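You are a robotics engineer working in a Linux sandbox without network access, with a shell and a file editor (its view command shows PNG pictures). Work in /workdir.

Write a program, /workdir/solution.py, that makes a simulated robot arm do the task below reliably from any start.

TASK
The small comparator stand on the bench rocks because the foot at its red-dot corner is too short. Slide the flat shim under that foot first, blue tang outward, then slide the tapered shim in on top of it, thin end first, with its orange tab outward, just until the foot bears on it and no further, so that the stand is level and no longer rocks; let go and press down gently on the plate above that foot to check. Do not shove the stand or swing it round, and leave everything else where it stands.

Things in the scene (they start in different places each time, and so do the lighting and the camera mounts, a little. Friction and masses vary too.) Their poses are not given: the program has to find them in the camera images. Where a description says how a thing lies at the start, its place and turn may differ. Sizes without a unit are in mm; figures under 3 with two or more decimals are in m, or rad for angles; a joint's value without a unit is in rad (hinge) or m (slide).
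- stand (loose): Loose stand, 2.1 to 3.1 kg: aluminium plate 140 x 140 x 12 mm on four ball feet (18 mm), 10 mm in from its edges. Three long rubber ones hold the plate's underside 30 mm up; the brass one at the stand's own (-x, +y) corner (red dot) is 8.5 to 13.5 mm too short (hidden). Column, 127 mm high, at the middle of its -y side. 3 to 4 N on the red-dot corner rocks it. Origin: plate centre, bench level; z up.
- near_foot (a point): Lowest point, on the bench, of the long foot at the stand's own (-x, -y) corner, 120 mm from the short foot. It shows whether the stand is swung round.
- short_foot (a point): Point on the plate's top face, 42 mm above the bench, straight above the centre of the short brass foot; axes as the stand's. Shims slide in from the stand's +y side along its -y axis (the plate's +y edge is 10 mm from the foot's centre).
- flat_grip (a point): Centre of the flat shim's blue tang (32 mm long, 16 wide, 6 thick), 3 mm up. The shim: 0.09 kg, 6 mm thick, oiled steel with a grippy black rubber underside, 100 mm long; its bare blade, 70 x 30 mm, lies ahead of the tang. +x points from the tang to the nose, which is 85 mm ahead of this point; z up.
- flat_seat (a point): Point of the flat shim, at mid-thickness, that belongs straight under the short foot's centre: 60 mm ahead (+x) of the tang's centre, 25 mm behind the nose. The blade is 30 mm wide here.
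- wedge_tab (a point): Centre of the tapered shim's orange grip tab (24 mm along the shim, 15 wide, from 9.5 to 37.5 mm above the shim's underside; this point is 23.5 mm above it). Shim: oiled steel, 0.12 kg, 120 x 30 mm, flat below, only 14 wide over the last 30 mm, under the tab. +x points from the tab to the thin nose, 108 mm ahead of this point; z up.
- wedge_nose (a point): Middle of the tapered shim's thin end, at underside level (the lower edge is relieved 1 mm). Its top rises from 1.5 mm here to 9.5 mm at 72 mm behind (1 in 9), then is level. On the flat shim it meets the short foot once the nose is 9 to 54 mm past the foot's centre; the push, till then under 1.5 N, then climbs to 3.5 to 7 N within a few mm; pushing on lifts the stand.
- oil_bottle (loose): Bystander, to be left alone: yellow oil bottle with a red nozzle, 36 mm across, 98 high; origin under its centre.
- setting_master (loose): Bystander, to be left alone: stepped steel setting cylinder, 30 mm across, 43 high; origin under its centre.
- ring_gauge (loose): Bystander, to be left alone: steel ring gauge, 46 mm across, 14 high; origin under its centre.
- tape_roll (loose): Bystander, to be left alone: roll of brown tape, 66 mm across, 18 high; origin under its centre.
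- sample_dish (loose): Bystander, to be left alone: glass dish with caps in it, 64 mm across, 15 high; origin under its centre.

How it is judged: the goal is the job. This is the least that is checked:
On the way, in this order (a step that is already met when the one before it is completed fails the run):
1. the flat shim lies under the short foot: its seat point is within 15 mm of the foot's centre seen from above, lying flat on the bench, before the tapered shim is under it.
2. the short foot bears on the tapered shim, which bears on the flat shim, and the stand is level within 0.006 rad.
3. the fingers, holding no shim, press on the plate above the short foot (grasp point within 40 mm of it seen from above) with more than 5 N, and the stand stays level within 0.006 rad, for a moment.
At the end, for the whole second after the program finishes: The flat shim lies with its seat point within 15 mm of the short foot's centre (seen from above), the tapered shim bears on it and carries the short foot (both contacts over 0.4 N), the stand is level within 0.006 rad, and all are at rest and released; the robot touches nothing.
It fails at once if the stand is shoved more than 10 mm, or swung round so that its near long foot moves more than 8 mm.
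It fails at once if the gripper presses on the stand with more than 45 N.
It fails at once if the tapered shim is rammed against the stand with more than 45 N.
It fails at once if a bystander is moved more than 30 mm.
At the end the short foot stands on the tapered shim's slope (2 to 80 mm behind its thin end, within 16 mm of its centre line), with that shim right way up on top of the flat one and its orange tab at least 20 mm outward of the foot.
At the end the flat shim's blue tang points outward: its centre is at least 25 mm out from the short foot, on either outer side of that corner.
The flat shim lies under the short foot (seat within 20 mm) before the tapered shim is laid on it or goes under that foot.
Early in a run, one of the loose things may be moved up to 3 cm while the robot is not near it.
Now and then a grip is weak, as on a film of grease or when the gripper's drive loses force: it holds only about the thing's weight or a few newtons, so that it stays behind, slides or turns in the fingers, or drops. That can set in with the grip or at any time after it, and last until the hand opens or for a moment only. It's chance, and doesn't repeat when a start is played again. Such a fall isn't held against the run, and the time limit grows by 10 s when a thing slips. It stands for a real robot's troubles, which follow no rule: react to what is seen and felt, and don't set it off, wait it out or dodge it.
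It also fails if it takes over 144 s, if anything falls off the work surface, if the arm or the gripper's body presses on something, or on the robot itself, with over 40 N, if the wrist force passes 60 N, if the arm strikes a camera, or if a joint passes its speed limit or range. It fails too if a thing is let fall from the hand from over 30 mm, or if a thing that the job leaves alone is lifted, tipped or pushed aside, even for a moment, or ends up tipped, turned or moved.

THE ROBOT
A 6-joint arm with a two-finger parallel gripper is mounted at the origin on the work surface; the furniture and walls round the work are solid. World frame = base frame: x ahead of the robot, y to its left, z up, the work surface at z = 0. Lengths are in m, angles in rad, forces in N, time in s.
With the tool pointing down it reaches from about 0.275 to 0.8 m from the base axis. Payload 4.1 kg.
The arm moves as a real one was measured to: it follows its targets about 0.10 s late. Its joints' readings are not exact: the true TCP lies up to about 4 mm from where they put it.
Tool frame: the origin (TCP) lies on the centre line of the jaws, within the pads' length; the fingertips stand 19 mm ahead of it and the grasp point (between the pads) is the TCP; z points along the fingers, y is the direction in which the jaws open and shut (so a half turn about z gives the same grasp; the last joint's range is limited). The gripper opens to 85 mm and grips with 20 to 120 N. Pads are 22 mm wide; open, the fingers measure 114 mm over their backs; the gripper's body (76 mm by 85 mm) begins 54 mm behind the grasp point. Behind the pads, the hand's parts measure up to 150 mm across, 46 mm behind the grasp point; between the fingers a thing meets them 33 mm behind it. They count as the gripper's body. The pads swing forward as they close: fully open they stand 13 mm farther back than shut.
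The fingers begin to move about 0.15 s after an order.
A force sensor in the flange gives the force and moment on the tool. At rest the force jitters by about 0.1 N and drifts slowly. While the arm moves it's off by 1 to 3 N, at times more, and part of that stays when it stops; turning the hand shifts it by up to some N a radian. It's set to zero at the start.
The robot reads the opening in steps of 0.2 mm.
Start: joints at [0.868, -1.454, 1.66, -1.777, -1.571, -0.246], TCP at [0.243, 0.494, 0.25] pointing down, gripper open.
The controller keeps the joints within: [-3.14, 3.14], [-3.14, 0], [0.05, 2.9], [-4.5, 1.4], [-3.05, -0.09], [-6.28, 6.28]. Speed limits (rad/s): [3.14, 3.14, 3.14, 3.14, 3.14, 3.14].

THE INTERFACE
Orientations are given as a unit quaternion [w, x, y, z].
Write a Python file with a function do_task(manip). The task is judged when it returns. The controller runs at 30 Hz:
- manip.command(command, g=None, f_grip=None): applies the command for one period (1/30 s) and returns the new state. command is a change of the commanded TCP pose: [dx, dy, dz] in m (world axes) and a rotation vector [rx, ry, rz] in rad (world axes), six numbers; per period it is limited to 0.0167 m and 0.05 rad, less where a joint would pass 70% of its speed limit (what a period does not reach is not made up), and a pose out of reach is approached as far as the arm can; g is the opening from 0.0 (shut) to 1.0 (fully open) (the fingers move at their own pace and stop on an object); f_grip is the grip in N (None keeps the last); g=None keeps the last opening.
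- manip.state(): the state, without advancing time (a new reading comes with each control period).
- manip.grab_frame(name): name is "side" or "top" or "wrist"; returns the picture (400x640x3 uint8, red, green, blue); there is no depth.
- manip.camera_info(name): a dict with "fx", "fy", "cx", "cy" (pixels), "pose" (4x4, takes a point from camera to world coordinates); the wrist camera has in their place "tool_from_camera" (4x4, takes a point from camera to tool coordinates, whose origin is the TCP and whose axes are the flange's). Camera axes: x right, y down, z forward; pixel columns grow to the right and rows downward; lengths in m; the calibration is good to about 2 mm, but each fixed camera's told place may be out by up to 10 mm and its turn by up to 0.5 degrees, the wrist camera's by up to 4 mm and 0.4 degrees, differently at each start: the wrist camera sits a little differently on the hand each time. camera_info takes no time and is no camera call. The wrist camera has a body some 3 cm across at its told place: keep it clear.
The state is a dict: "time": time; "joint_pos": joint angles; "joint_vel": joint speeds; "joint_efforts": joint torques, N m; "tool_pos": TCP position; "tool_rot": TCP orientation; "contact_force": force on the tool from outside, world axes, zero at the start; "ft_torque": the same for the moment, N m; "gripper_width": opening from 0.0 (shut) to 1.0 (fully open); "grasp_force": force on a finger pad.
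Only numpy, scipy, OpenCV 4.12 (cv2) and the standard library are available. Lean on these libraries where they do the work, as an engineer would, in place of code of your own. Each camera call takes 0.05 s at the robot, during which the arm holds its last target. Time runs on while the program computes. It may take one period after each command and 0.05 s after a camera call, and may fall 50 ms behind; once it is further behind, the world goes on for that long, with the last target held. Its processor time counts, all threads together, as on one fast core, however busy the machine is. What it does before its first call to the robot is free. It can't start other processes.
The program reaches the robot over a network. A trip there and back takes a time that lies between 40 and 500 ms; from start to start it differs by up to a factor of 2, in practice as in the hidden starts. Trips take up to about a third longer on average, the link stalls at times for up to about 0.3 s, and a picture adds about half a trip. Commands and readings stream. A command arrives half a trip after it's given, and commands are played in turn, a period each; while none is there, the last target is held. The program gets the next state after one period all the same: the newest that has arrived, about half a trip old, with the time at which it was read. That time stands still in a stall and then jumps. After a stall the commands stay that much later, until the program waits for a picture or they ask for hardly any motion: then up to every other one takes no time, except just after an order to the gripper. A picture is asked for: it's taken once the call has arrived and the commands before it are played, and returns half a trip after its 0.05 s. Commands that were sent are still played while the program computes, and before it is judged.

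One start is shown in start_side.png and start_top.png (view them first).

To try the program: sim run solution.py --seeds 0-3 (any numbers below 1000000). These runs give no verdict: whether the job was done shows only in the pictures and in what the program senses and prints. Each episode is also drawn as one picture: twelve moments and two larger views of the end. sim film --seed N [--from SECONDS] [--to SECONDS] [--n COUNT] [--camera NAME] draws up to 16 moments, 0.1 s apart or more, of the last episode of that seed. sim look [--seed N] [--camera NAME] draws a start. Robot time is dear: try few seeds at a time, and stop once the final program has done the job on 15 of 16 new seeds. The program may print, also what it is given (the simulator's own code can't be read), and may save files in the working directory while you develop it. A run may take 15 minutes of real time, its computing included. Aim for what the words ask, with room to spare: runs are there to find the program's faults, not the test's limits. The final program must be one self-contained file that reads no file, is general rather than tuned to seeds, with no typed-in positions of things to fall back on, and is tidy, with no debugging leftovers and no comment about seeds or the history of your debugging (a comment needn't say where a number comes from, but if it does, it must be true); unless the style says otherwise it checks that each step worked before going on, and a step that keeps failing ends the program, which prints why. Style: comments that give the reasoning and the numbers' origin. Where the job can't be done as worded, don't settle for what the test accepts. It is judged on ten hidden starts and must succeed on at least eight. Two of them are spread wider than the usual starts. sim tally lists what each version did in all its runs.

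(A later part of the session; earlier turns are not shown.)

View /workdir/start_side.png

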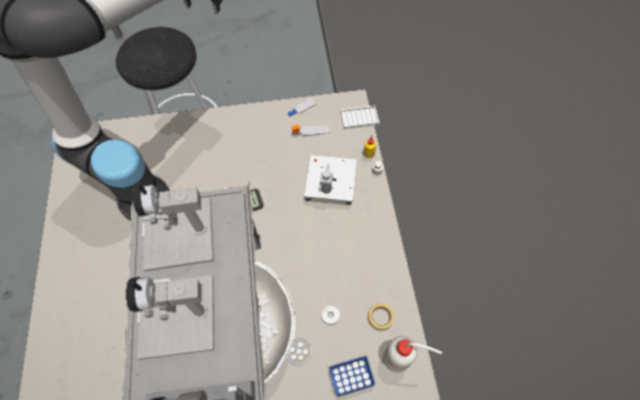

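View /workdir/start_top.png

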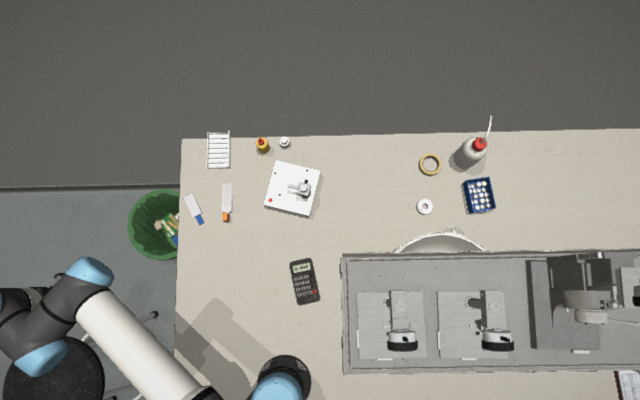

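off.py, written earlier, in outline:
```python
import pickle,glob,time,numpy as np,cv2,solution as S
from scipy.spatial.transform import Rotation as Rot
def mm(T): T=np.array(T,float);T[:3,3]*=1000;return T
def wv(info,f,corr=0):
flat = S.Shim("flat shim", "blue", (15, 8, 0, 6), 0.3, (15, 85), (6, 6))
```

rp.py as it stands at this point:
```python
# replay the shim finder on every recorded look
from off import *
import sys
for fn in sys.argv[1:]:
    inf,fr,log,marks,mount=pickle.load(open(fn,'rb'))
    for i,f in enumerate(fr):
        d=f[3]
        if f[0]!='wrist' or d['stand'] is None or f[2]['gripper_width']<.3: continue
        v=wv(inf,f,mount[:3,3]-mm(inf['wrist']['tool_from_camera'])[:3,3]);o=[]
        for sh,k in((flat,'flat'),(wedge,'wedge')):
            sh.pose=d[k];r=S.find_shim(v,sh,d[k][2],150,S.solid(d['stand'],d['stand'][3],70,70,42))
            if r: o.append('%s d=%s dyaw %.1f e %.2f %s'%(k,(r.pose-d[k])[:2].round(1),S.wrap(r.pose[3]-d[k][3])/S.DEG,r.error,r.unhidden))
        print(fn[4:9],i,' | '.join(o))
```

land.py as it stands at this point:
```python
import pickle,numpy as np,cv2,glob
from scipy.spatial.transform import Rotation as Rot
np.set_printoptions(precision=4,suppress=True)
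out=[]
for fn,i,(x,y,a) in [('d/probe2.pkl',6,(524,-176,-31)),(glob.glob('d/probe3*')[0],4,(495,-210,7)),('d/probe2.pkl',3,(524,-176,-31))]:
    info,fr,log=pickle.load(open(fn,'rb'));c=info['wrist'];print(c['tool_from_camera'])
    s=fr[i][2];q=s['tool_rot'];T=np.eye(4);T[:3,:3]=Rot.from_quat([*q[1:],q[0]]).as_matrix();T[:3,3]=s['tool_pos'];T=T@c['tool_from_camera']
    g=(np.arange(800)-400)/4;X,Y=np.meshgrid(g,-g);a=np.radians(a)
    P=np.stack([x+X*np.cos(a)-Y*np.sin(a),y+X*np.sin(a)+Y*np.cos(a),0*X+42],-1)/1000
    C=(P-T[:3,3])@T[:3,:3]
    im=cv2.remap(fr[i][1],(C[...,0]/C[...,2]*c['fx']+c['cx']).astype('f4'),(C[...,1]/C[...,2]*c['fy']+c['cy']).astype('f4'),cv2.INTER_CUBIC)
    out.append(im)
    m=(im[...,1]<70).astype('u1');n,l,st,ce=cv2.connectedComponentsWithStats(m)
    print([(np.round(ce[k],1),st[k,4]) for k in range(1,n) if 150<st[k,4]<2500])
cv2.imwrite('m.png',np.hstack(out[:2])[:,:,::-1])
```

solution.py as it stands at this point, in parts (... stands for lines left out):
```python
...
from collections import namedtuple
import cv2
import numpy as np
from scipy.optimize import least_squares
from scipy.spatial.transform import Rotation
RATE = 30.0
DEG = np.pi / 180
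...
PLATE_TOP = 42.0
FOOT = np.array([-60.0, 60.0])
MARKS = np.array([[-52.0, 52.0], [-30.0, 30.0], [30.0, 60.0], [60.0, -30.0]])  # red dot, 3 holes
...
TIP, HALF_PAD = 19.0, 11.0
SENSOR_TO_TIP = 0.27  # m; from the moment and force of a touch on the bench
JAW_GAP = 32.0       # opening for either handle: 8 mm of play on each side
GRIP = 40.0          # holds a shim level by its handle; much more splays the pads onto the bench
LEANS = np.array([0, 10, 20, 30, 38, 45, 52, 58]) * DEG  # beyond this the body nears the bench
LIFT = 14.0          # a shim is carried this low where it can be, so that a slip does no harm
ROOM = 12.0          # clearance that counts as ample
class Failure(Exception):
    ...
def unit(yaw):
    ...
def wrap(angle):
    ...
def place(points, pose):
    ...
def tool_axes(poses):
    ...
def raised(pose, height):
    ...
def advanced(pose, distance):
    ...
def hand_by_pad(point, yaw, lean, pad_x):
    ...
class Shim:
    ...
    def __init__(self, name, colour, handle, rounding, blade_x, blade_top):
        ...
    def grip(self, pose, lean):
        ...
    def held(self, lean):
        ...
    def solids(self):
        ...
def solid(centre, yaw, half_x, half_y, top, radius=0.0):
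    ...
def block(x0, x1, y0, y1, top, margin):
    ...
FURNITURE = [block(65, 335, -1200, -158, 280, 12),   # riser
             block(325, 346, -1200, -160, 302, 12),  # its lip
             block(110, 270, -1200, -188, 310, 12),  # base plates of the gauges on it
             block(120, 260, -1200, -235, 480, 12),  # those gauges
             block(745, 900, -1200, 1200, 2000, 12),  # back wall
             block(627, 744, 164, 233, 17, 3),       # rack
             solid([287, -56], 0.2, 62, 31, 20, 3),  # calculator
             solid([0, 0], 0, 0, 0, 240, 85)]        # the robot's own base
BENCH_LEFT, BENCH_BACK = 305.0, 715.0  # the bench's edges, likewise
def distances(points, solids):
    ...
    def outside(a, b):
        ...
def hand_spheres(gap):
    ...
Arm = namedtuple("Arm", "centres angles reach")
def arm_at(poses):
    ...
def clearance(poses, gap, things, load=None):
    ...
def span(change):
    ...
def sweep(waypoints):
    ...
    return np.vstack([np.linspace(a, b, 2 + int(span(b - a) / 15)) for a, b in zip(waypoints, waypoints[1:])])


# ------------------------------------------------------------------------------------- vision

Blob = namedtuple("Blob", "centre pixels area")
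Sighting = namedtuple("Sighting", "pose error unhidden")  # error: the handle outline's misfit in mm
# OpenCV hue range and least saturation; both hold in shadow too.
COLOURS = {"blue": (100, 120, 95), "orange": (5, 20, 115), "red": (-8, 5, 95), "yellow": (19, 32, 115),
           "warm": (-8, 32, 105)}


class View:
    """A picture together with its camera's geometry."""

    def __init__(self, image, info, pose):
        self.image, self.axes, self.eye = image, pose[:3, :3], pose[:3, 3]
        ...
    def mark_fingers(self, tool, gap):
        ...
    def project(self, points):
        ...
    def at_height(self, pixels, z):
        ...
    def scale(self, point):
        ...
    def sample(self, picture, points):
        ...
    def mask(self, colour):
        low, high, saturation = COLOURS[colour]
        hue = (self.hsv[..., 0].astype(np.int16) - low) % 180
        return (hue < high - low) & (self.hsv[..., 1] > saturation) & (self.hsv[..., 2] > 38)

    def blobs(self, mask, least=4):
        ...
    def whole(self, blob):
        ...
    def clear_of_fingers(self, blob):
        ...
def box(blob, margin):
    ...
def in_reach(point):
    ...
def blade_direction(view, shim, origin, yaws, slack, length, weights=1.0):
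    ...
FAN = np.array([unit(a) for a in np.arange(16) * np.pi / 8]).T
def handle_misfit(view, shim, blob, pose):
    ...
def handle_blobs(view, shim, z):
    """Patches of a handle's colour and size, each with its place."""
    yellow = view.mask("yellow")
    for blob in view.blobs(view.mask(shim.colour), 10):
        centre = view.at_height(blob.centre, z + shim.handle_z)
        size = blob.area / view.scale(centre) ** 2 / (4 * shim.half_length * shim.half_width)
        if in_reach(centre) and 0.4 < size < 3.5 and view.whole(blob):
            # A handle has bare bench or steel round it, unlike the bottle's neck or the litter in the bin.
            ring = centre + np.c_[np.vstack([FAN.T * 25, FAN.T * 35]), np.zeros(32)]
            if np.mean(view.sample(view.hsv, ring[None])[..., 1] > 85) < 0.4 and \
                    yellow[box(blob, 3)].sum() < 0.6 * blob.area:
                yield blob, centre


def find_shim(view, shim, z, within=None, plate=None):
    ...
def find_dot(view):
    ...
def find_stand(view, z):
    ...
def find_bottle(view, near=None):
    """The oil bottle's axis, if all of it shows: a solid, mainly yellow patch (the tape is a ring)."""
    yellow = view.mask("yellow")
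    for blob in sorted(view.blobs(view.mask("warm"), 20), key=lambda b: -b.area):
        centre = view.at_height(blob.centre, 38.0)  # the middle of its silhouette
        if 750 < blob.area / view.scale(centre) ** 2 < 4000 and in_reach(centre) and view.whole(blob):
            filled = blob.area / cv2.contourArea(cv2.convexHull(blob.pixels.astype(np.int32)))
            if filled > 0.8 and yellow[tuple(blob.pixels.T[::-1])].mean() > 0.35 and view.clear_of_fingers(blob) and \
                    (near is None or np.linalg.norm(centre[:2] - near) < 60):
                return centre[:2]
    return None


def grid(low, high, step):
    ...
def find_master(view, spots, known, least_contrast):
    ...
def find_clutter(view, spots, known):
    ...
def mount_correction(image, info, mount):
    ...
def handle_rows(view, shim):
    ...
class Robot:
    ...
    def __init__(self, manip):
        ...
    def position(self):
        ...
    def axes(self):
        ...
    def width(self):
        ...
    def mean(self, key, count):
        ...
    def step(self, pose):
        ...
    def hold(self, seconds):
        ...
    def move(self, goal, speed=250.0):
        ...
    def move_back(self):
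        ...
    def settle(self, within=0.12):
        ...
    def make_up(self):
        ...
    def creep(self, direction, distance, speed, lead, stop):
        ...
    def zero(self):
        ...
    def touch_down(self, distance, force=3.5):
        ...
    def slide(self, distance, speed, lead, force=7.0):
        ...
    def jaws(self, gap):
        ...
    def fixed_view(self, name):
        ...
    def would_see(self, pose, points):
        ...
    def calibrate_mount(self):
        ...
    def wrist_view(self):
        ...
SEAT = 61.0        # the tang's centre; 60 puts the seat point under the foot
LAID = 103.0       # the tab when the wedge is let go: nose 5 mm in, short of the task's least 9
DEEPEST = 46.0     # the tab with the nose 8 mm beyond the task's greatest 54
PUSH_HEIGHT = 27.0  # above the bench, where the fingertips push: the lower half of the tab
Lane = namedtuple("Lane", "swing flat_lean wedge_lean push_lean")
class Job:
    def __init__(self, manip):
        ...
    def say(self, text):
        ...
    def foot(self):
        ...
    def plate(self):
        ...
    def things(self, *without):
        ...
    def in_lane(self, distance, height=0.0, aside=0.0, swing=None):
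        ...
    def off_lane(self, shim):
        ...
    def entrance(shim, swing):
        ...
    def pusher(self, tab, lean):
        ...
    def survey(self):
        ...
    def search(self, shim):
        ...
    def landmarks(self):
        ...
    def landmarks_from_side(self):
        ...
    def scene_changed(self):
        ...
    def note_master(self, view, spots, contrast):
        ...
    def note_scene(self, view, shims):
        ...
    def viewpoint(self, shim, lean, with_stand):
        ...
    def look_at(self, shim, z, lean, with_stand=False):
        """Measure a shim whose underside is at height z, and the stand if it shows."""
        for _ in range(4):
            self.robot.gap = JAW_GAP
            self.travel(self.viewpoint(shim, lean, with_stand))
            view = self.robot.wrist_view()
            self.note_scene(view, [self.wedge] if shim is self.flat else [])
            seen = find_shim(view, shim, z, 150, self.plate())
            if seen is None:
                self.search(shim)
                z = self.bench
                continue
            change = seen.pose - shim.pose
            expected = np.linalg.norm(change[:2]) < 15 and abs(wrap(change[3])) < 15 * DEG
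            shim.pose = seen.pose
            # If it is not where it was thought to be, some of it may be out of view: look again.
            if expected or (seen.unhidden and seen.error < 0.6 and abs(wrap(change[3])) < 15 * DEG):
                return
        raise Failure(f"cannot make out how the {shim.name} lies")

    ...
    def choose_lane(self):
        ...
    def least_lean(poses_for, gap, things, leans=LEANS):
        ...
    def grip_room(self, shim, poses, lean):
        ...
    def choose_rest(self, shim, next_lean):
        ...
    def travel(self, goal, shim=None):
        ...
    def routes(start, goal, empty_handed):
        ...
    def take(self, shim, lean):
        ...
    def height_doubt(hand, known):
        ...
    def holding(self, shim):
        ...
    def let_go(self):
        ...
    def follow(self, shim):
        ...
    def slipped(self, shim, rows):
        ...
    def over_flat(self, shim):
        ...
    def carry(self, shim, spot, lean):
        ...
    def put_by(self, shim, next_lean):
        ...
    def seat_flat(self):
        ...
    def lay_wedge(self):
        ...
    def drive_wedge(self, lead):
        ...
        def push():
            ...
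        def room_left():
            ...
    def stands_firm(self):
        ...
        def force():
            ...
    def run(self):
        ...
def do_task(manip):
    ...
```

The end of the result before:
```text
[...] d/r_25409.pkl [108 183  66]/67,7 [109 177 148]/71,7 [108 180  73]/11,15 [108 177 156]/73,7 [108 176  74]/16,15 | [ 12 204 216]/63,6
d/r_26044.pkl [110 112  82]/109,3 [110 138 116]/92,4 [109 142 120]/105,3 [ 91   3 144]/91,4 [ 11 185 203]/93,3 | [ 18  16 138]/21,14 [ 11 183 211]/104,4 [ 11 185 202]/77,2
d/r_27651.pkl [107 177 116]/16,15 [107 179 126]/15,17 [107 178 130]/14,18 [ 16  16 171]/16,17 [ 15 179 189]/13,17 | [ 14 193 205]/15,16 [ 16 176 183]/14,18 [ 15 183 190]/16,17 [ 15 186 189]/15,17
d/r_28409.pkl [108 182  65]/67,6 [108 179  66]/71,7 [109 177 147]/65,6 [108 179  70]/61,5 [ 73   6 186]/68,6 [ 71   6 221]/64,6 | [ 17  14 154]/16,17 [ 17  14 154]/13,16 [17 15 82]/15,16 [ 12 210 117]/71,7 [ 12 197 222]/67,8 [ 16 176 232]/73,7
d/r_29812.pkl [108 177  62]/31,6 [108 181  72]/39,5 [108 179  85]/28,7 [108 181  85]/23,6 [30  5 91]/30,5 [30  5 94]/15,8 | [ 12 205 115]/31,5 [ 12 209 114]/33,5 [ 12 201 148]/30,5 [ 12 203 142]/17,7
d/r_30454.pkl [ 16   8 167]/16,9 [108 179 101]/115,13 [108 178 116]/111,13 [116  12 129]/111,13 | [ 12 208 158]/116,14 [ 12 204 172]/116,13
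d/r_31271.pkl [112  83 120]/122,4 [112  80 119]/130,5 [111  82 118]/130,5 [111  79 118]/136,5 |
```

```bash
cd /workdir && cp solution.py v12.py && cat > aug.py <<'E'
import sys,importlib,os
import off
from off import *
if len(sys.argv)>1: off.S=S=importlib.import_module(sys.argv[1])
A={'id':lambda x:x,'x1.35':lambda x:x*1.35,'x1.7':lambda x:x*1.7,'haze':lambda x:x*.75+55,'haze2':lambda x:x*.6+80,'dim':lambda x:x*.6,'warm':lambda x:x*[1.3,1.18,1.0],'cool':lambda x:x*[.9,1,1.1]}
def au(im,k): return np.clip(A[k](im.astype(float)),0,255).astype('u1')
looks=[];grips=[];overs=[]
for fn in sorted(glob.glob('d/r_*.pkl'),key=os.path.getmtime)[-16:]:
    inf,fr,log,marks,mount=pickle.load(open(fn,'rb'));c=mount[:3,3]-mm(inf['wrist']['tool_from_camera'])[:3,3]
    overs.append((fn,2,inf,fr[2],c))
    for i,f in enumerate(fr):
        d=f[3]
        if f[0]!='wrist' or d['stand'] is None: continue
        for sh,k in((flat,'flat'),(wedge,'wedge')):
            if np.linalg.norm(d[k][:2]-d['pose'][:2])>130 or abs(S.wrap(d[k][3]-d['pose'][3]))>.1: continue
            if f[2]['gripper_width']>.3 and not(fn[4:9]=='25409' and i>9): looks.append((fn,i,inf,f,c,sh,k))
            elif f[2]['gripper_width']<.3 and np.linalg.norm(d[k][:2]-d['pose'][:2])<30: grips.append((fn,i,inf,f,c,sh,k))
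def V(inf,f,c,a): return wv(inf,(f[0],au(f[1],a),f[2]),c)
def fs(L,a):
    fn,i,inf,f,c,sh,k=L;d=f[3];sh.pose=d[k];v=V(inf,f,c,a)
    return S.find_shim(v,sh,d[k][2],150,S.solid(d['stand'],d['stand'][3],70,70,42)),S.find_stand(v,d['bench'])
ref=[fs(L,'id') for L in looks]
print('none',[(L[0][4:9],L[1],L[6]) for L,r in zip(looks,ref) if r[0] is None],'stands',sum(r[1] is not None for r in ref),'of',len(ref))
tinf=pickle.load(open('d/probe2.pkl','rb'))[0]['top']
tops=[cv2.imread(p)[...,::-1].copy() for p in sorted(glob.glob('d/top/w*.png'))]+[pickle.load(open(o[0],'rb'))[1][0][1] for o in overs]
def ft(im,a):
    v=S.View(au(im,a),tinf,mm(tinf['pose']));r=[S.find_shim(v,flat,0),S.find_shim(v,wedge,0)]
    return [None if x is None else x.pose for x in r]+[S.find_dot(v),S.find_bottle(v)]
tref=[ft(im,'id') for im in tops];print('top none',[sum(r[k] is None for r in tref) for k in range(4)],len(tops))
for a in A:
    miss=[];e=[];sm=0;se=[]
    for L,(r,st) in zip(looks,ref):
        q,s2=fs(L,a)
        if st is not None:
            if s2 is None: sm+=1
            else: se.append(np.linalg.norm((S.place(np.r_[S.FOOT,0],s2)-S.place(np.r_[S.FOOT,0],st))[:2]))
        if r is None: continue
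        if q is None or np.linalg.norm((q.pose-r.pose)[:2])>2 or abs(S.wrap(q.pose[3]-r.pose[3]))>.06: miss.append(L[0][4:9]+':%d%s%s'%(L[1],L[6][0],'N' if q is None else ''))
        else: e.append(np.linalg.norm((q.pose-r.pose)[:2]))
    g=[]
    for fn,i,inf,f,c,sh,k in grips:
        r,q=S.handle_rows(V(inf,f,c,'id'),sh),S.handle_rows(V(inf,f,c,a),sh)
        if r is not None: g.append(99 if q is None else np.abs(r-q).max())
    om=[sum(S.find_stand(V(inf,f,c,a),0) is None for fn,i,inf,f,c in overs),sum(S.find_bottle(V(inf,f,c,a)) is None for fn,i,inf,f,c in overs)]
    tm=[0]*4
    for im,r in zip(tops,tref):
        q=ft(im,a)
        for k in range(4):
            if r[k] is not None and (q[k] is None or np.linalg.norm((q[k]-r[k])[:2])>10 or (k<2 and abs(S.wrap(q[k][3]-r[k][3]))>.3)): tm[k]+=1
    print(a,'miss',len(miss),miss[:6],'max %.1f'%max(e),'stand miss',sm,'max %.1f'%max(se),'grip>1.2:',sum(np.array(g)>1.2),'/',len(g),'overview',om,'top',tm)
E
python3 - <<'E'
s=open('solution.py').read()
def rep(a,b,n=1):
    global s
    assert s.count(a)==n,(s.count(a),a); s=s.replace(a,b)
rep('''# OpenCV hue range and least saturation; both hold in shadow too.
COLOURS = {"blue": (100, 120, 95), "orange": (5, 20, 115), "red": (-8, 5, 95), "yellow": (19, 32, 115),
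           "warm": (-8, 32, 105)}
''','''# OpenCV hue range and least saturation. Glare takes the blue from 180 down to 80, and in warm light
# the bench, whose hue is the tab's, comes up to 60.
COLOURS = {"blue": (100, 122, 45), "orange": (5, 20, 100), "red": (-8, 5, 65), "yellow": (19, 32, 100),
           "warm": (-8, 32, 95)}
''')
rep('''        hue = (self.hsv[..., 0].astype(np.int16) - low) % 180
        return (hue < high - low) & (self.hsv[..., 1] > saturation) & (self.hsv[..., 2] > 38)
''','''        hue, strength, value = np.moveaxis(self.hsv.astype(np.int32), -1, 0)
        if colour == "orange":  # where its red is overexposed, it turns yellow
            high = np.where(value > 245, 32, high)
        # The last test keeps out dark greys, whose hue is mostly noise.
        return ((hue - low) % 180 < high - low) & (strength > saturation) & (strength * value > 18 * 255)
''')
rep('''    yellow = view.mask("yellow")
    for blob in view.blobs(view.mask(shim.colour), 10):
''','''    mask = view.mask(shim.colour)
    bottle = view.mask("warm") & ~view.mask("orange")
    for blob in view.blobs(mask, 10):
''')
rep("yellow[box(blob, 3)].sum() < 0.6 * blob.area:","bottle[box(blob, 3)].sum() < 0.6 * blob.area:")
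rep('''        for _ in range(4):
            self.robot.gap = JAW_GAP
            self.travel(self.viewpoint(shim, lean, with_stand))
''','''        for tilt in (0, 0, 20, 35, -20):  # from another angle, glare and shadows fall elsewhere
            self.robot.gap = JAW_GAP
            self.travel(self.viewpoint(shim, lean + tilt * DEG, with_stand))
''')
open('solution.py','w').write(s)
E
(python3 aug.py v12 > a12.txt &) ; python3 aug.py; sleep 15; echo OLD; cat a12.txt
```

```text
none [('16342', 16, 'flat'), ('16342', 17, 'flat'), ('17666', 14, 'flat'), ('17666', 15, 'flat'), ('19774', 16, 'flat'), ('19774', 17, 'flat'), ('20774', 16, 'flat'), ('21423', 16, 'flat'), ('21423', 17, 'flat'), ('22643', 18, 'flat'), ('22643', 19, 'flat'), ('23800', 4, 'wedge'), ('23800', 16, 'flat'), ('23800', 17, 'flat'), ('24039', 24, 'flat'), ('24039', 25, 'flat'), ('26044', 16, 'flat'), ('26044', 17, 'flat'), ('27651', 16, 'flat'), ('27651', 17, 'flat'), ('28409', 19, 'flat'), ('28409', 20, 'flat'), ('29812', 20, 'flat'), ('29812', 21, 'flat'), ('30454', 16, 'flat')] stands 73 of 123
top none [0, 0, 0, 0] 76
id miss 0 [] max 0.0 stand miss 0 max 0.0 grip>1.2: 0 / 81 overview [0, 3] top [0, 0, 0, 0]
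x1.35 miss 0 [] max 0.4 stand miss 0 max 0.5 grip>1.2: 0 / 81 overview [0, 3] top [6, 16, 0, 0]
x1.7 miss 0 [] max 0.5 stand miss 0 max 0.9 grip>1.2: 0 / 81 overview [0, 3] top [65, 61, 14, 7]
haze miss 4 ['16342:3w', '16342:12w', '16342:16w', '16342:17w'] max 1.4 stand miss 2 max 2.0 grip>1.2: 6 / 81 overview [0, 10] top [0, 1, 0, 28]
haze2 miss 26 ['16342:3w', '16342:12w', '16342:16w', '16342:17w', '17666:14w', '17666:15w'] max 1.9 stand miss 9 max 0.9 grip>1.2: 32 / 81 overview [4, 16] top [0, 36, 2, 76]
dim miss 0 [] max 0.6 stand miss 0 max 0.6 grip>1.2: 1 / 81 overview [0, 3] top [0, 0, 0, 0]
warm miss 4 ['31271:4fN', '31271:6fN', '31271:8fN', '31271:10fN'] max 0.4 stand miss 0 max 0.4 grip>1.2: 0 / 81 overview [0, 4] top [5, 6, 46, 16]
cool miss 39 ['16342:3f', '16342:7f', '16342:11f', '17666:3f', '17666:7f', '17666:9f'] max 1.8 stand miss 0 max 0.6 grip>1.2: 36 / 81 overview [0, 3] top [16, 7, 0, 9]
OLD
none [('16342', 16, 'flat'), ('16342', 17, 'flat'), ('17666', 14, 'flat'), ('17666', 15, 'flat'), ('19774', 16, 'flat'), ('19774', 17, 'flat'), ('20774', 16, 'flat'), ('21423', 16, 'flat'), ('21423', 17, 'flat'), ('22643', 18, 'flat'), ('22643', 19, 'flat'), ('23800', 4, 'wedge'), ('23800', 16, 'flat'), ('23800', 17, 'flat'), ('24039', 24, 'flat'), ('24039', 25, 'flat'), ('26044', 16, 'flat'), ('26044', 17, 'flat'), ('27651', 16, 'flat'), ('27651', 17, 'flat'), ('28409', 19, 'flat'), ('28409', 20, 'flat'), ('29812', 20, 'flat'), ('29812', 21, 'flat'), ('30454', 16, 'flat'), ('31271', 4, 'flat'), ('31271', 6, 'flat'), ('31271', 8, 'flat'), ('31271', 10, 'flat')] stands 73 of 123
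top none [0, 0, 0, 0] 76
id miss 0 [] max 0.0 stand miss 0 max 0.0 grip>1.2: 0 / 81 overview [0, 3] top [0, 0, 0, 0]
x1.35 miss 1 ['28409:20wN'] max 0.1 stand miss 0 max 0.5 grip>1.2: 0 / 81 overview [0, 3] top [9, 40, 12, 4]
x1.7 miss 12 ['17666:10wN', '17666:14wN', '17666:15wN', '19774:16wN', '20774:16wN', '22643:18wN'] max 0.2 stand miss 0 max 0.8 grip>1.2: 0 / 81 overview [0, 3] top [66, 75, 51, 28]
haze miss 31 ['16342:3fN', '16342:3w', '16342:7fN', '16342:11fN', '16342:12w', '16342:16w'] max 1.7 stand miss 9 max 0.8 grip>1.2: 56 / 81 overview [1, 10] top [36, 20, 24, 76]
haze2 miss 83 ['16342:3fN', '16342:3wN', '16342:7fN', '16342:11fN', '16342:12wN', '16342:16wN'] max 1.8 stand miss 25 max 1.3 grip>1.2: 81 / 81 overview [6, 16] top [76, 76, 73, 76]
dim miss 2 ['18812:3fN', '29812:4fN'] max 1.6 stand miss 0 max 0.6 grip>1.2: 14 / 81 overview [0, 3] top [0, 0, 0, 0]
warm miss 2 ['22643:4fN', '26044:4fN'] max 0.7 stand miss 0 max 0.3 grip>1.2: 1 / 81 overview [0, 4] top [22, 18, 46, 14]
cool miss 0 [] max 0.8 stand miss 2 max 0.3 grip>1.2: 0 / 81 overview [0, 3] top [0, 10, 11, 19]
```

```bash
cd /workdir && python3 - <<'E'
from off import *
tinf=pickle.load(open('d/probe2.pkl','rb'))[0]['top']
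def sc(view):
    ring = np.c_[S.FAN.T * 13, np.zeros(16)];o=[]
    for blob in view.blobs(view.mask("red"), 2):
        c = view.at_height(blob.centre, 42)
        if S.in_reach(c) and blob.area < 250 * view.scale(c) ** 2:
            a = view.sample(view.hsv, (c + ring)[None])[0].astype(float)
            o.append((int(np.percentile(a[:, 2] - 2 * a[:, 1], 25)),int(blob.area),c[:2].round().tolist()))
    return sorted(o)[::-1][:2]
for s in range(0,60,3):
    im=cv2.imread(f'd/top/w{s}.png')[...,::-1].copy()
    print(s,sc(S.View(im,tinf,mm(tinf['pose']))),'  ||  ',sc(S.View(np.clip(im*[1.3,1.18,1.0],0,255).astype('u1'),tinf,mm(tinf['pose']))))
E
```

```text
0 [(236, 11, [510.0, -107.0]), (-125, 14, [703.0, 104.0])]   ||   [(229, 3, [509.0, -107.0]), (-123, 10, [703.0, 104.0])]
3 [(242, 10, [441.0, -125.0]), (-106, 10, [685.0, 92.0])]   ||   [(232, 2, [441.0, -124.0]), (-92, 7, [685.0, 92.0])]
6 [(230, 9, [516.0, -51.0]), (-58, 11, [582.0, 34.0])]   ||   [(-56, 3, [580.0, 33.0])]
9 [(242, 10, [466.0, -45.0]), (-103, 10, [716.0, 89.0])]   ||   [(-110, 6, [715.0, 88.0])]
12 [(247, 9, [578.0, -59.0]), (-84, 9, [583.0, 23.0])]   ||   [(-80, 7, [583.0, 23.0])]
15 [(236, 10, [522.0, -27.0]), (-63, 11, [695.0, 80.0])]   ||   [(-57, 2, [695.0, 81.0])]
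18 [(227, 12, [491.0, -69.0]), (-99, 10, [699.0, 72.0])]   ||   [(215, 2, [491.0, -71.0]), (-93, 7, [698.0, 72.0])]
21 [(240, 9, [548.0, -173.0]), (-53, 12, [705.0, 92.0])]   ||   []
24 [(239, 11, [558.0, -204.0]), (-83, 11, [677.0, 90.0])]   ||   [(-78, 8, [677.0, 89.0])]
27 [(233, 13, [517.0, -78.0]), (-112, 13, [704.0, 68.0])]   ||   [(219, 2, [518.0, -79.0]), (-103, 9, [703.0, 69.0])]
30 [(226, 9, [499.0, -137.0]), (-70, 11, [692.0, 81.0])]   ||   [(-79, 6, [691.0, 81.0])]
33 [(237, 13, [536.0, -60.0]), (-104, 13, [706.0, 122.0])]   ||   [(-95, 8, [706.0, 122.0])]
36 [(235, 10, [519.0, -63.0]), (-84, 13, [710.0, 64.0])]   ||   [(-77, 5, [709.0, 64.0])]
39 [(239, 10, [578.0, -135.0]), (-101, 13, [701.0, 109.0])]   ||   [(232, 2, [578.0, -136.0]), (-93, 9, [701.0, 109.0])]
42 [(243, 9, [543.0, -195.0]), (-74, 11, [692.0, 81.0])]   ||   [(-74, 3, [692.0, 82.0])]
45 [(215, 9, [500.0, -45.0]), (-143, 11, [684.0, 82.0])]   ||   [(-141, 6, [684.0, 82.0])]
48 [(236, 12, [428.0, -121.0]), (-112, 9, [696.0, 116.0])]   ||   [(-101, 6, [697.0, 117.0])]
51 [(239, 11, [461.0, -81.0]), (-103, 11, [708.0, 77.0])]   ||   [(228, 2, [461.0, -81.0]), (-105, 7, [708.0, 78.0])]
54 [(240, 10, [495.0, -55.0]), (-49, 11, [692.0, -72.0])]   ||   [(-51, 3, [692.0, -72.0])]
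57 [(240, 9, [572.0, -206.0]), (-98, 13, [679.0, 105.0])]   ||   [(231, 2, [572.0, -205.0]), (-81, 7, [678.0, 105.0])]
```

```bash
cd /workdir && sed -i 's/"red": (-8, 5, 65)/"red": (-8, 8, 65)/' solution.py && python3 - <<'E'
s=open('/workdir/solution.py').read()
a='''    mask = view.mask(shim.colour)
    bottle = view.mask("warm") & ~view.mask("orange")
    for blob in view.blobs(mask, 10):
'''
assert a in s
s=s.replace(a,'''    bottle = view.mask("warm") & ~view.mask("orange")  # its yellow and its red
    for blob in view.blobs(view.mask(shim.colour), 10):
''')
open('/workdir/solution.py','w').write(s)
E
python3 aug.py | cut -c1-220 | tail -9; python3 - <<'E'
# old against new on unaltered pictures
import off,v12,solution as N,os
from off import *
d1=[];
for fn in sorted(glob.glob('d/r_*.pkl'),key=os.path.getmtime)[-16:]:
    inf,fr,log,marks,mount=pickle.load(open(fn,'rb'));c=mount[:3,3]-mm(inf['wrist']['tool_from_camera'])[:3,3]
    for i,f in enumerate(fr):
        d=f[3]
        if f[0]=='side':
            r=[]
            for M in (v12,N):
                v=M.View(f[1],inf['side'],mm(inf['side']['pose']));r.append([M.find_dot(v),M.find_bottle(v),[c for _,c in M.handle_blobs(v,wedge,0)]])
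            print(fn[4:9],i,'side',[None if a is None or b is None else round(float(np.linalg.norm((a-b)[:2])),1) for a,b in zip(r[0][:2],r[1][:2])],[x is not None for x in r[1][:2]],len(r[0][2]),len(r[1][2]))
        if f[0]!='wrist' or d['stand'] is None or f[2]['gripper_width']<.3: continue
        r=[]
        for M in (v12,N):
            off.S=M;v=wv(inf,f,c);o=[]
            for sh,k in((flat,'flat'),(wedge,'wedge')):
                sh.pose=d[k];q=M.find_shim(v,sh,d[k][2],150,M.solid(d['stand'],d['stand'][3],70,70,42));o.append(None if q is None else q.pose)
            r.append(o+[M.find_stand(v,d['bench']),M.find_bottle(v)])
        for k,(a,b) in enumerate(zip(*r)):
            if (a is None)!=(b is None) or (a is not None and np.linalg.norm((a-b)[:2])>.8): print(fn[4:9],i,k,a,b)
t=time.time();v.mask('orange');print(time.time()-t)
E
```

```text
top none [0, 0, 0, 0] 76
id miss 0 [] max 0.0 stand miss 0 max 0.0 grip>1.2: 0 / 81 overview [0, 3] top [0, 0, 0, 0]
x1.35 miss 0 [] max 0.4 stand miss 0 max 0.5 grip>1.2: 0 / 81 overview [0, 3] top [6, 16, 0, 0]
x1.7 miss 0 [] max 0.5 stand miss 0 max 0.9 grip>1.2: 0 / 81 overview [0, 3] top [65, 61, 13, 7]
haze miss 4 ['16342:3w', '16342:12w', '16342:16w', '16342:17w'] max 1.4 stand miss 2 max 2.0 grip>1.2: 6 / 81 overview [0, 10] top [0, 1, 0, 28]
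haze2 miss 26 ['16342:3w', '16342:12w', '16342:16w', '16342:17w', '17666:14w', '17666:15w'] max 1.9 stand miss 9 max 0.9 grip>1.2: 32 / 81 overview [4, 16] top [0, 36, 2, 76]
dim miss 0 [] max 0.6 stand miss 0 max 0.6 grip>1.2: 1 / 81 overview [0, 3] top [0, 0, 0, 0]
warm miss 4 ['31271:4fN', '31271:6fN', '31271:8fN', '31271:10fN'] max 0.4 stand miss 0 max 0.2 grip>1.2: 0 / 81 overview [0, 4] top [5, 6, 0, 16]
cool miss 39 ['16342:3f', '16342:7f', '16342:11f', '17666:3f', '17666:7f', '17666:9f'] max 1.8 stand miss 0 max 0.6 grip>1.2: 36 / 81 overview [0, 3] top [16, 7, 0, 9]
21423 3 side [None, 0.3] [True, True] 1 1
21423 5 side [None, 0.3] [True, True] 1 1
22643 3 side [0.7, 0.2] [True, True] 1 1
22643 5 side [1.4, 0.4] [True, True] 1 1
23800 3 side [0.8, 1.0] [True, True] 1 1
23800 5 side [0.6, 0.8] [True, True] 1 1
24039 3 side [1.1, 0.3] [True, True] 1 1
24039 5 side [0.5, 0.3] [True, True] 1 1
25409 3 side [None, 0.4] [True, True] 1 1
25409 5 side [None, 0.4] [True, True] 1 1
26044 3 side [1.5, 0.2] [True, True] 1 1
26044 5 side [1.5, 0.0] [True, True] 1 1
27651 3 side [0.0, 0.6] [True, True] 1 1
27651 5 side [0.0, 0.7] [True, True] 1 1
28409 3 side [None, 0.5] [True, True] 1 1
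28409 5 side [None, 0.6] [True, True] 1 1
29812 3 side [None, 0.2] [True, True] 1 1
29812 5 side [None, 0.2] [True, True] 1 1
30454 3 side [1.4, 0.8] [True, True] 1 1
30454 5 side [1.4, 0.5] [True, True] 1 1
31271 3 side [0.7, 0.5] [True, True] 1 1
31271 4 0 None [616.17 131.41   0.    -0.47]
31271 5 3 [549.46 105.74] [549.65 104.54]
31271 6 0 None [616.24 131.02   0.    -0.47]
31271 7 3 [549.56 105.68] [549.7  104.52]
31271 8 0 None [616.24 131.14   0.    -0.46]
31271 9 0 [617.27 133.98   0.    -0.47] [617.91 133.21   0.    -0.46]
31271 9 3 [549.56 105.69] [549.61 104.78]
31271 10 0 None [616.28 131.09   0.    -0.47]
31271 11 0 [617.25 133.92   0.    -0.47] [617.87 133.2    0.    -0.46]
31271 11 3 [549.44 105.66] [549.65 104.55]
0.001399993896484375
```

```bash
cd /workdir && ./mkdev.sh && sim run dev.py --seeds 301,302; python3 rp.py $(ls -t d/r_*.pkl | head -2)
```

```text
seed 301: ran (91.81 s, 0.7 s of it while the program computed)
  peaks (forces smoothed over 0.04 s; joint_speed as a share of its limit): {'wrist_N': 19.76, 'joint_speed': 0.42}
  printed:
       4.7 s  lane swung 0 deg, leans 20, 10 and 20 deg, room 27 mm
      11.7 s  the bottle has been moved by 15 mm
      12.6 s  lane swung 0 deg, leans 20, 10 and 20 deg, room 25 mm
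      28.7 s  flat shim put down by the lane
      44.2 s  flat shim seated: +1.8 mm along, 0.3 mm aside
      49.7 s  the wedge has slipped
      52.8 s  flat shim seated: +1.6 mm along, 0.1 mm aside
      69.4 s  wedge laid: nose 5.8 mm in, 0.1 mm aside
      81.5 s  the foot bears: nose 47.4 mm in, push 2.2 N
      88.4 s  pressed with 9.4 N, and the corner gave 0.46 mm
      90.2 s  done: nose 45.2 mm in, 0.2 mm aside
    d/r_33271.pkl mount [ 1.3  1.1 -1.1] bench 0.5 stand [ 6.0714e+02 -1.0306e+02  2.8300e+00  5.1000e-01]
seed 302: ran (87.66 s, 0.88 s of it while the program computed)
  peaks (forces smoothed over 0.04 s; joint_speed as a share of its limit): {'wrist_N': 22.27, 'joint_speed': 0.57}
  printed:
       4.9 s  lane swung 32 deg, leans 0, 0 and 20 deg, room 17 mm
      22.1 s  flat shim put down by the lane
      24.2 s  lane swung 24 deg, leans 0, 0 and 20 deg, room 16 mm
      37.5 s  flat shim seated: +3.1 mm along, 1.1 mm aside
      58.5 s  wedge laid: nose 6.1 mm in, 0.1 mm aside
      66.9 s  the foot bears: nose 25.5 mm in, push 2.2 N
      74.1 s  pressed with 10.8 N, and the corner gave 0.49 mm
      86.1 s  done: nose 25.4 mm in, 0.0 mm aside
    d/r_32900.pkl mount [3.  0.1 0.3] bench 1.9 stand [ 5.265e+02 -4.196e+01  9.100e-01 -2.700e-01]
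seed 301 drawn, picture: /workdir/pics/film_50_301.png
seed 302 drawn, picture: /workdir/pics/film_50_302.png
2 run
33271 4 flat d=[-2. -2.] dyaw 0.0 e 0.35 True
33271 6 flat d=[ 0.5 -0.3] dyaw 0.0 e 0.25 True
33271 10 flat d=[0.6 0.2] dyaw 0.3 e 0.22 True
33271 12 flat d=[-0.  0.] dyaw 0.5 e 0.24 True
33271 13 flat d=[-0.7 -1.8] dyaw -10.3 e 1.28 True | wedge d=[ 2.4 -4.1] dyaw -1.2 e 0.19 True
33271 16 flat d=[ 0.1 -0.3] dyaw 0.3 e 0.33 True
33271 17 flat d=[-1.1 -1.5] dyaw -10.7 e 1.58 True | wedge d=[-1.3  1.3] dyaw -0.8 e 0.17 True
33271 21 wedge d=[ 0.1 -0.5] dyaw 0.0 e 0.20 True
33271 22 wedge d=[-1.  2.] dyaw 0.0 e 0.19 True
32900 4 flat d=[-0.9  0.2] dyaw -0.8 e 0.23 True
32900 9 flat d=[-0.1 -1.5] dyaw -0.0 e 0.30 True | wedge d=[28.8 -8.5] dyaw -1.7 e 2.00 True
32900 11 flat d=[-0.9  0.6] dyaw 0.2 e 0.26 True | wedge d=[22.6 -5.1] dyaw -1.0 e 0.18 True
32900 12 wedge d=[-0.8  0.7] dyaw 0.5 e 0.17 True
32900 16 wedge d=[-0.6 -0.7] dyaw 0.2 e 0.28 True
32900 17 
32900 18 wedge d=[-0.7  2.1] dyaw 0.0 e 0.27 True
32900 19 
32900 20 wedge d=[-0.2  0.2] dyaw 0.2 e 0.23 True
32900 21 wedge d=[ 2.  -3.2] dyaw 1.0 e 0.21 True
```

```bash
cd /workdir && python3 - <<'E'
from off import *
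inf,fr,log,marks,mount=pickle.load(open('d/r_32900.pkl','rb'));o=[]
for i in (16,17,21):
    v=wv(inf,fr[i]);im=v.image[150:270,290:410];m=v.mask('orange')[150:270,290:410];w=(v.mask('warm')&~v.mask('orange'))[150:270,290:410]
    o.append(cv2.resize(np.vstack([im,np.dstack([m*255,w*255,0*m]).astype('u1')]),None,fx=4,fy=4,interpolation=0));print(v.hsv[190:245:5,345].tolist(), v.hsv[210,280])
cv2.imwrite('m.png',np.hstack(o)[...,::-1])
for fn in ('d/r_24039.pkl','d/r_29812.pkl','d/r_33271.pkl'):
    inf,fr,log,marks,mount=pickle.load(open(fn,'rb'))
    for i,t in marks:
        if 'slipped' in t: print(fn,t,[(round(l[3]['grasp_force']),round(l[3]['tool_pos'][2]*1000)) for l in log[i-42:i:2]])
    for i,f in enumerate(fr):
        if fn[4]=='3' and f[0]=='wrist' and f[2]['gripper_width']<.3: print(i,S.handle_rows(wv(inf,f),wedge))
E
```

View /workdir/m.png

```text
[[35, 18, 157], [35, 18, 155], [17, 174, 154], [18, 171, 154], [19, 169, 155], [19, 168, 155], [19, 170, 153], [20, 167, 154], [18, 171, 154], [10, 164, 101], [11, 54, 103]] [ 17  40 135]
[[109, 12, 170], [110, 18, 173], [111, 19, 175], [16, 171, 160], [21, 156, 160], [20, 160, 159], [21, 160, 159], [21, 163, 158], [20, 164, 160], [20, 165, 159], [12, 176, 148]] [ 18  42 140]
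[[22, 25, 150], [15, 179, 154], [16, 179, 151], [16, 173, 156], [17, 174, 154], [17, 173, 155], [17, 176, 152], [14, 184, 154], [10, 154, 88], [9, 151, 83], [30, 22, 140]] [ 19  40 134]
d/r_24039.pkl the wedge has slipped [(0, 80), (0, 72), (0, 69), (0, 66), (0, 62), (0, 56), (0, 48), (0, 40), (0, 35), (0, 31), (0, 29), (0, 29), (0, 29), (40, 29), (33, 29), (33, 29), (33, 29), (33, 29), (33, 29), (33, 29), (33, 29)]
d/r_24039.pkl the wedge has slipped [(0, 81), (0, 73), (0, 69), (0, 66), (0, 62), (0, 56), (0, 48), (0, 40), (0, 35), (0, 31), (0, 29), (0, 29), (0, 29), (40, 29), (40, 29), (20, 29), (9, 29), (9, 29), (9, 29), (9, 29), (8, 30)]
d/r_29812.pkl the wedge has slipped [(0, 84), (0, 77), (0, 70), (0, 68), (0, 64), (0, 59), (0, 52), (0, 46), (0, 40), (0, 33), (0, 30), (0, 29), (0, 29), (0, 29), (41, 29), (41, 29), (41, 29), (41, 29), (41, 29), (41, 29), (41, 29)]
d/r_33271.pkl the wedge has slipped [(0, 81), (0, 73), (0, 69), (0, 66), (0, 62), (0, 57), (0, 50), (0, 41), (0, 36), (0, 31), (0, 29), (0, 28), (0, 28), (0, 28), (41, 28), (41, 28), (41, 28), (41, 28), (14, 28), (10, 28), (9, 29)]
7 None
8 None
9 None
11 None
14 [245.37 322.52]
15 [243.99 317.45]
18 [245.38 322.52]
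19 [245.42 322.52]
20 [245.36 322.45]
```

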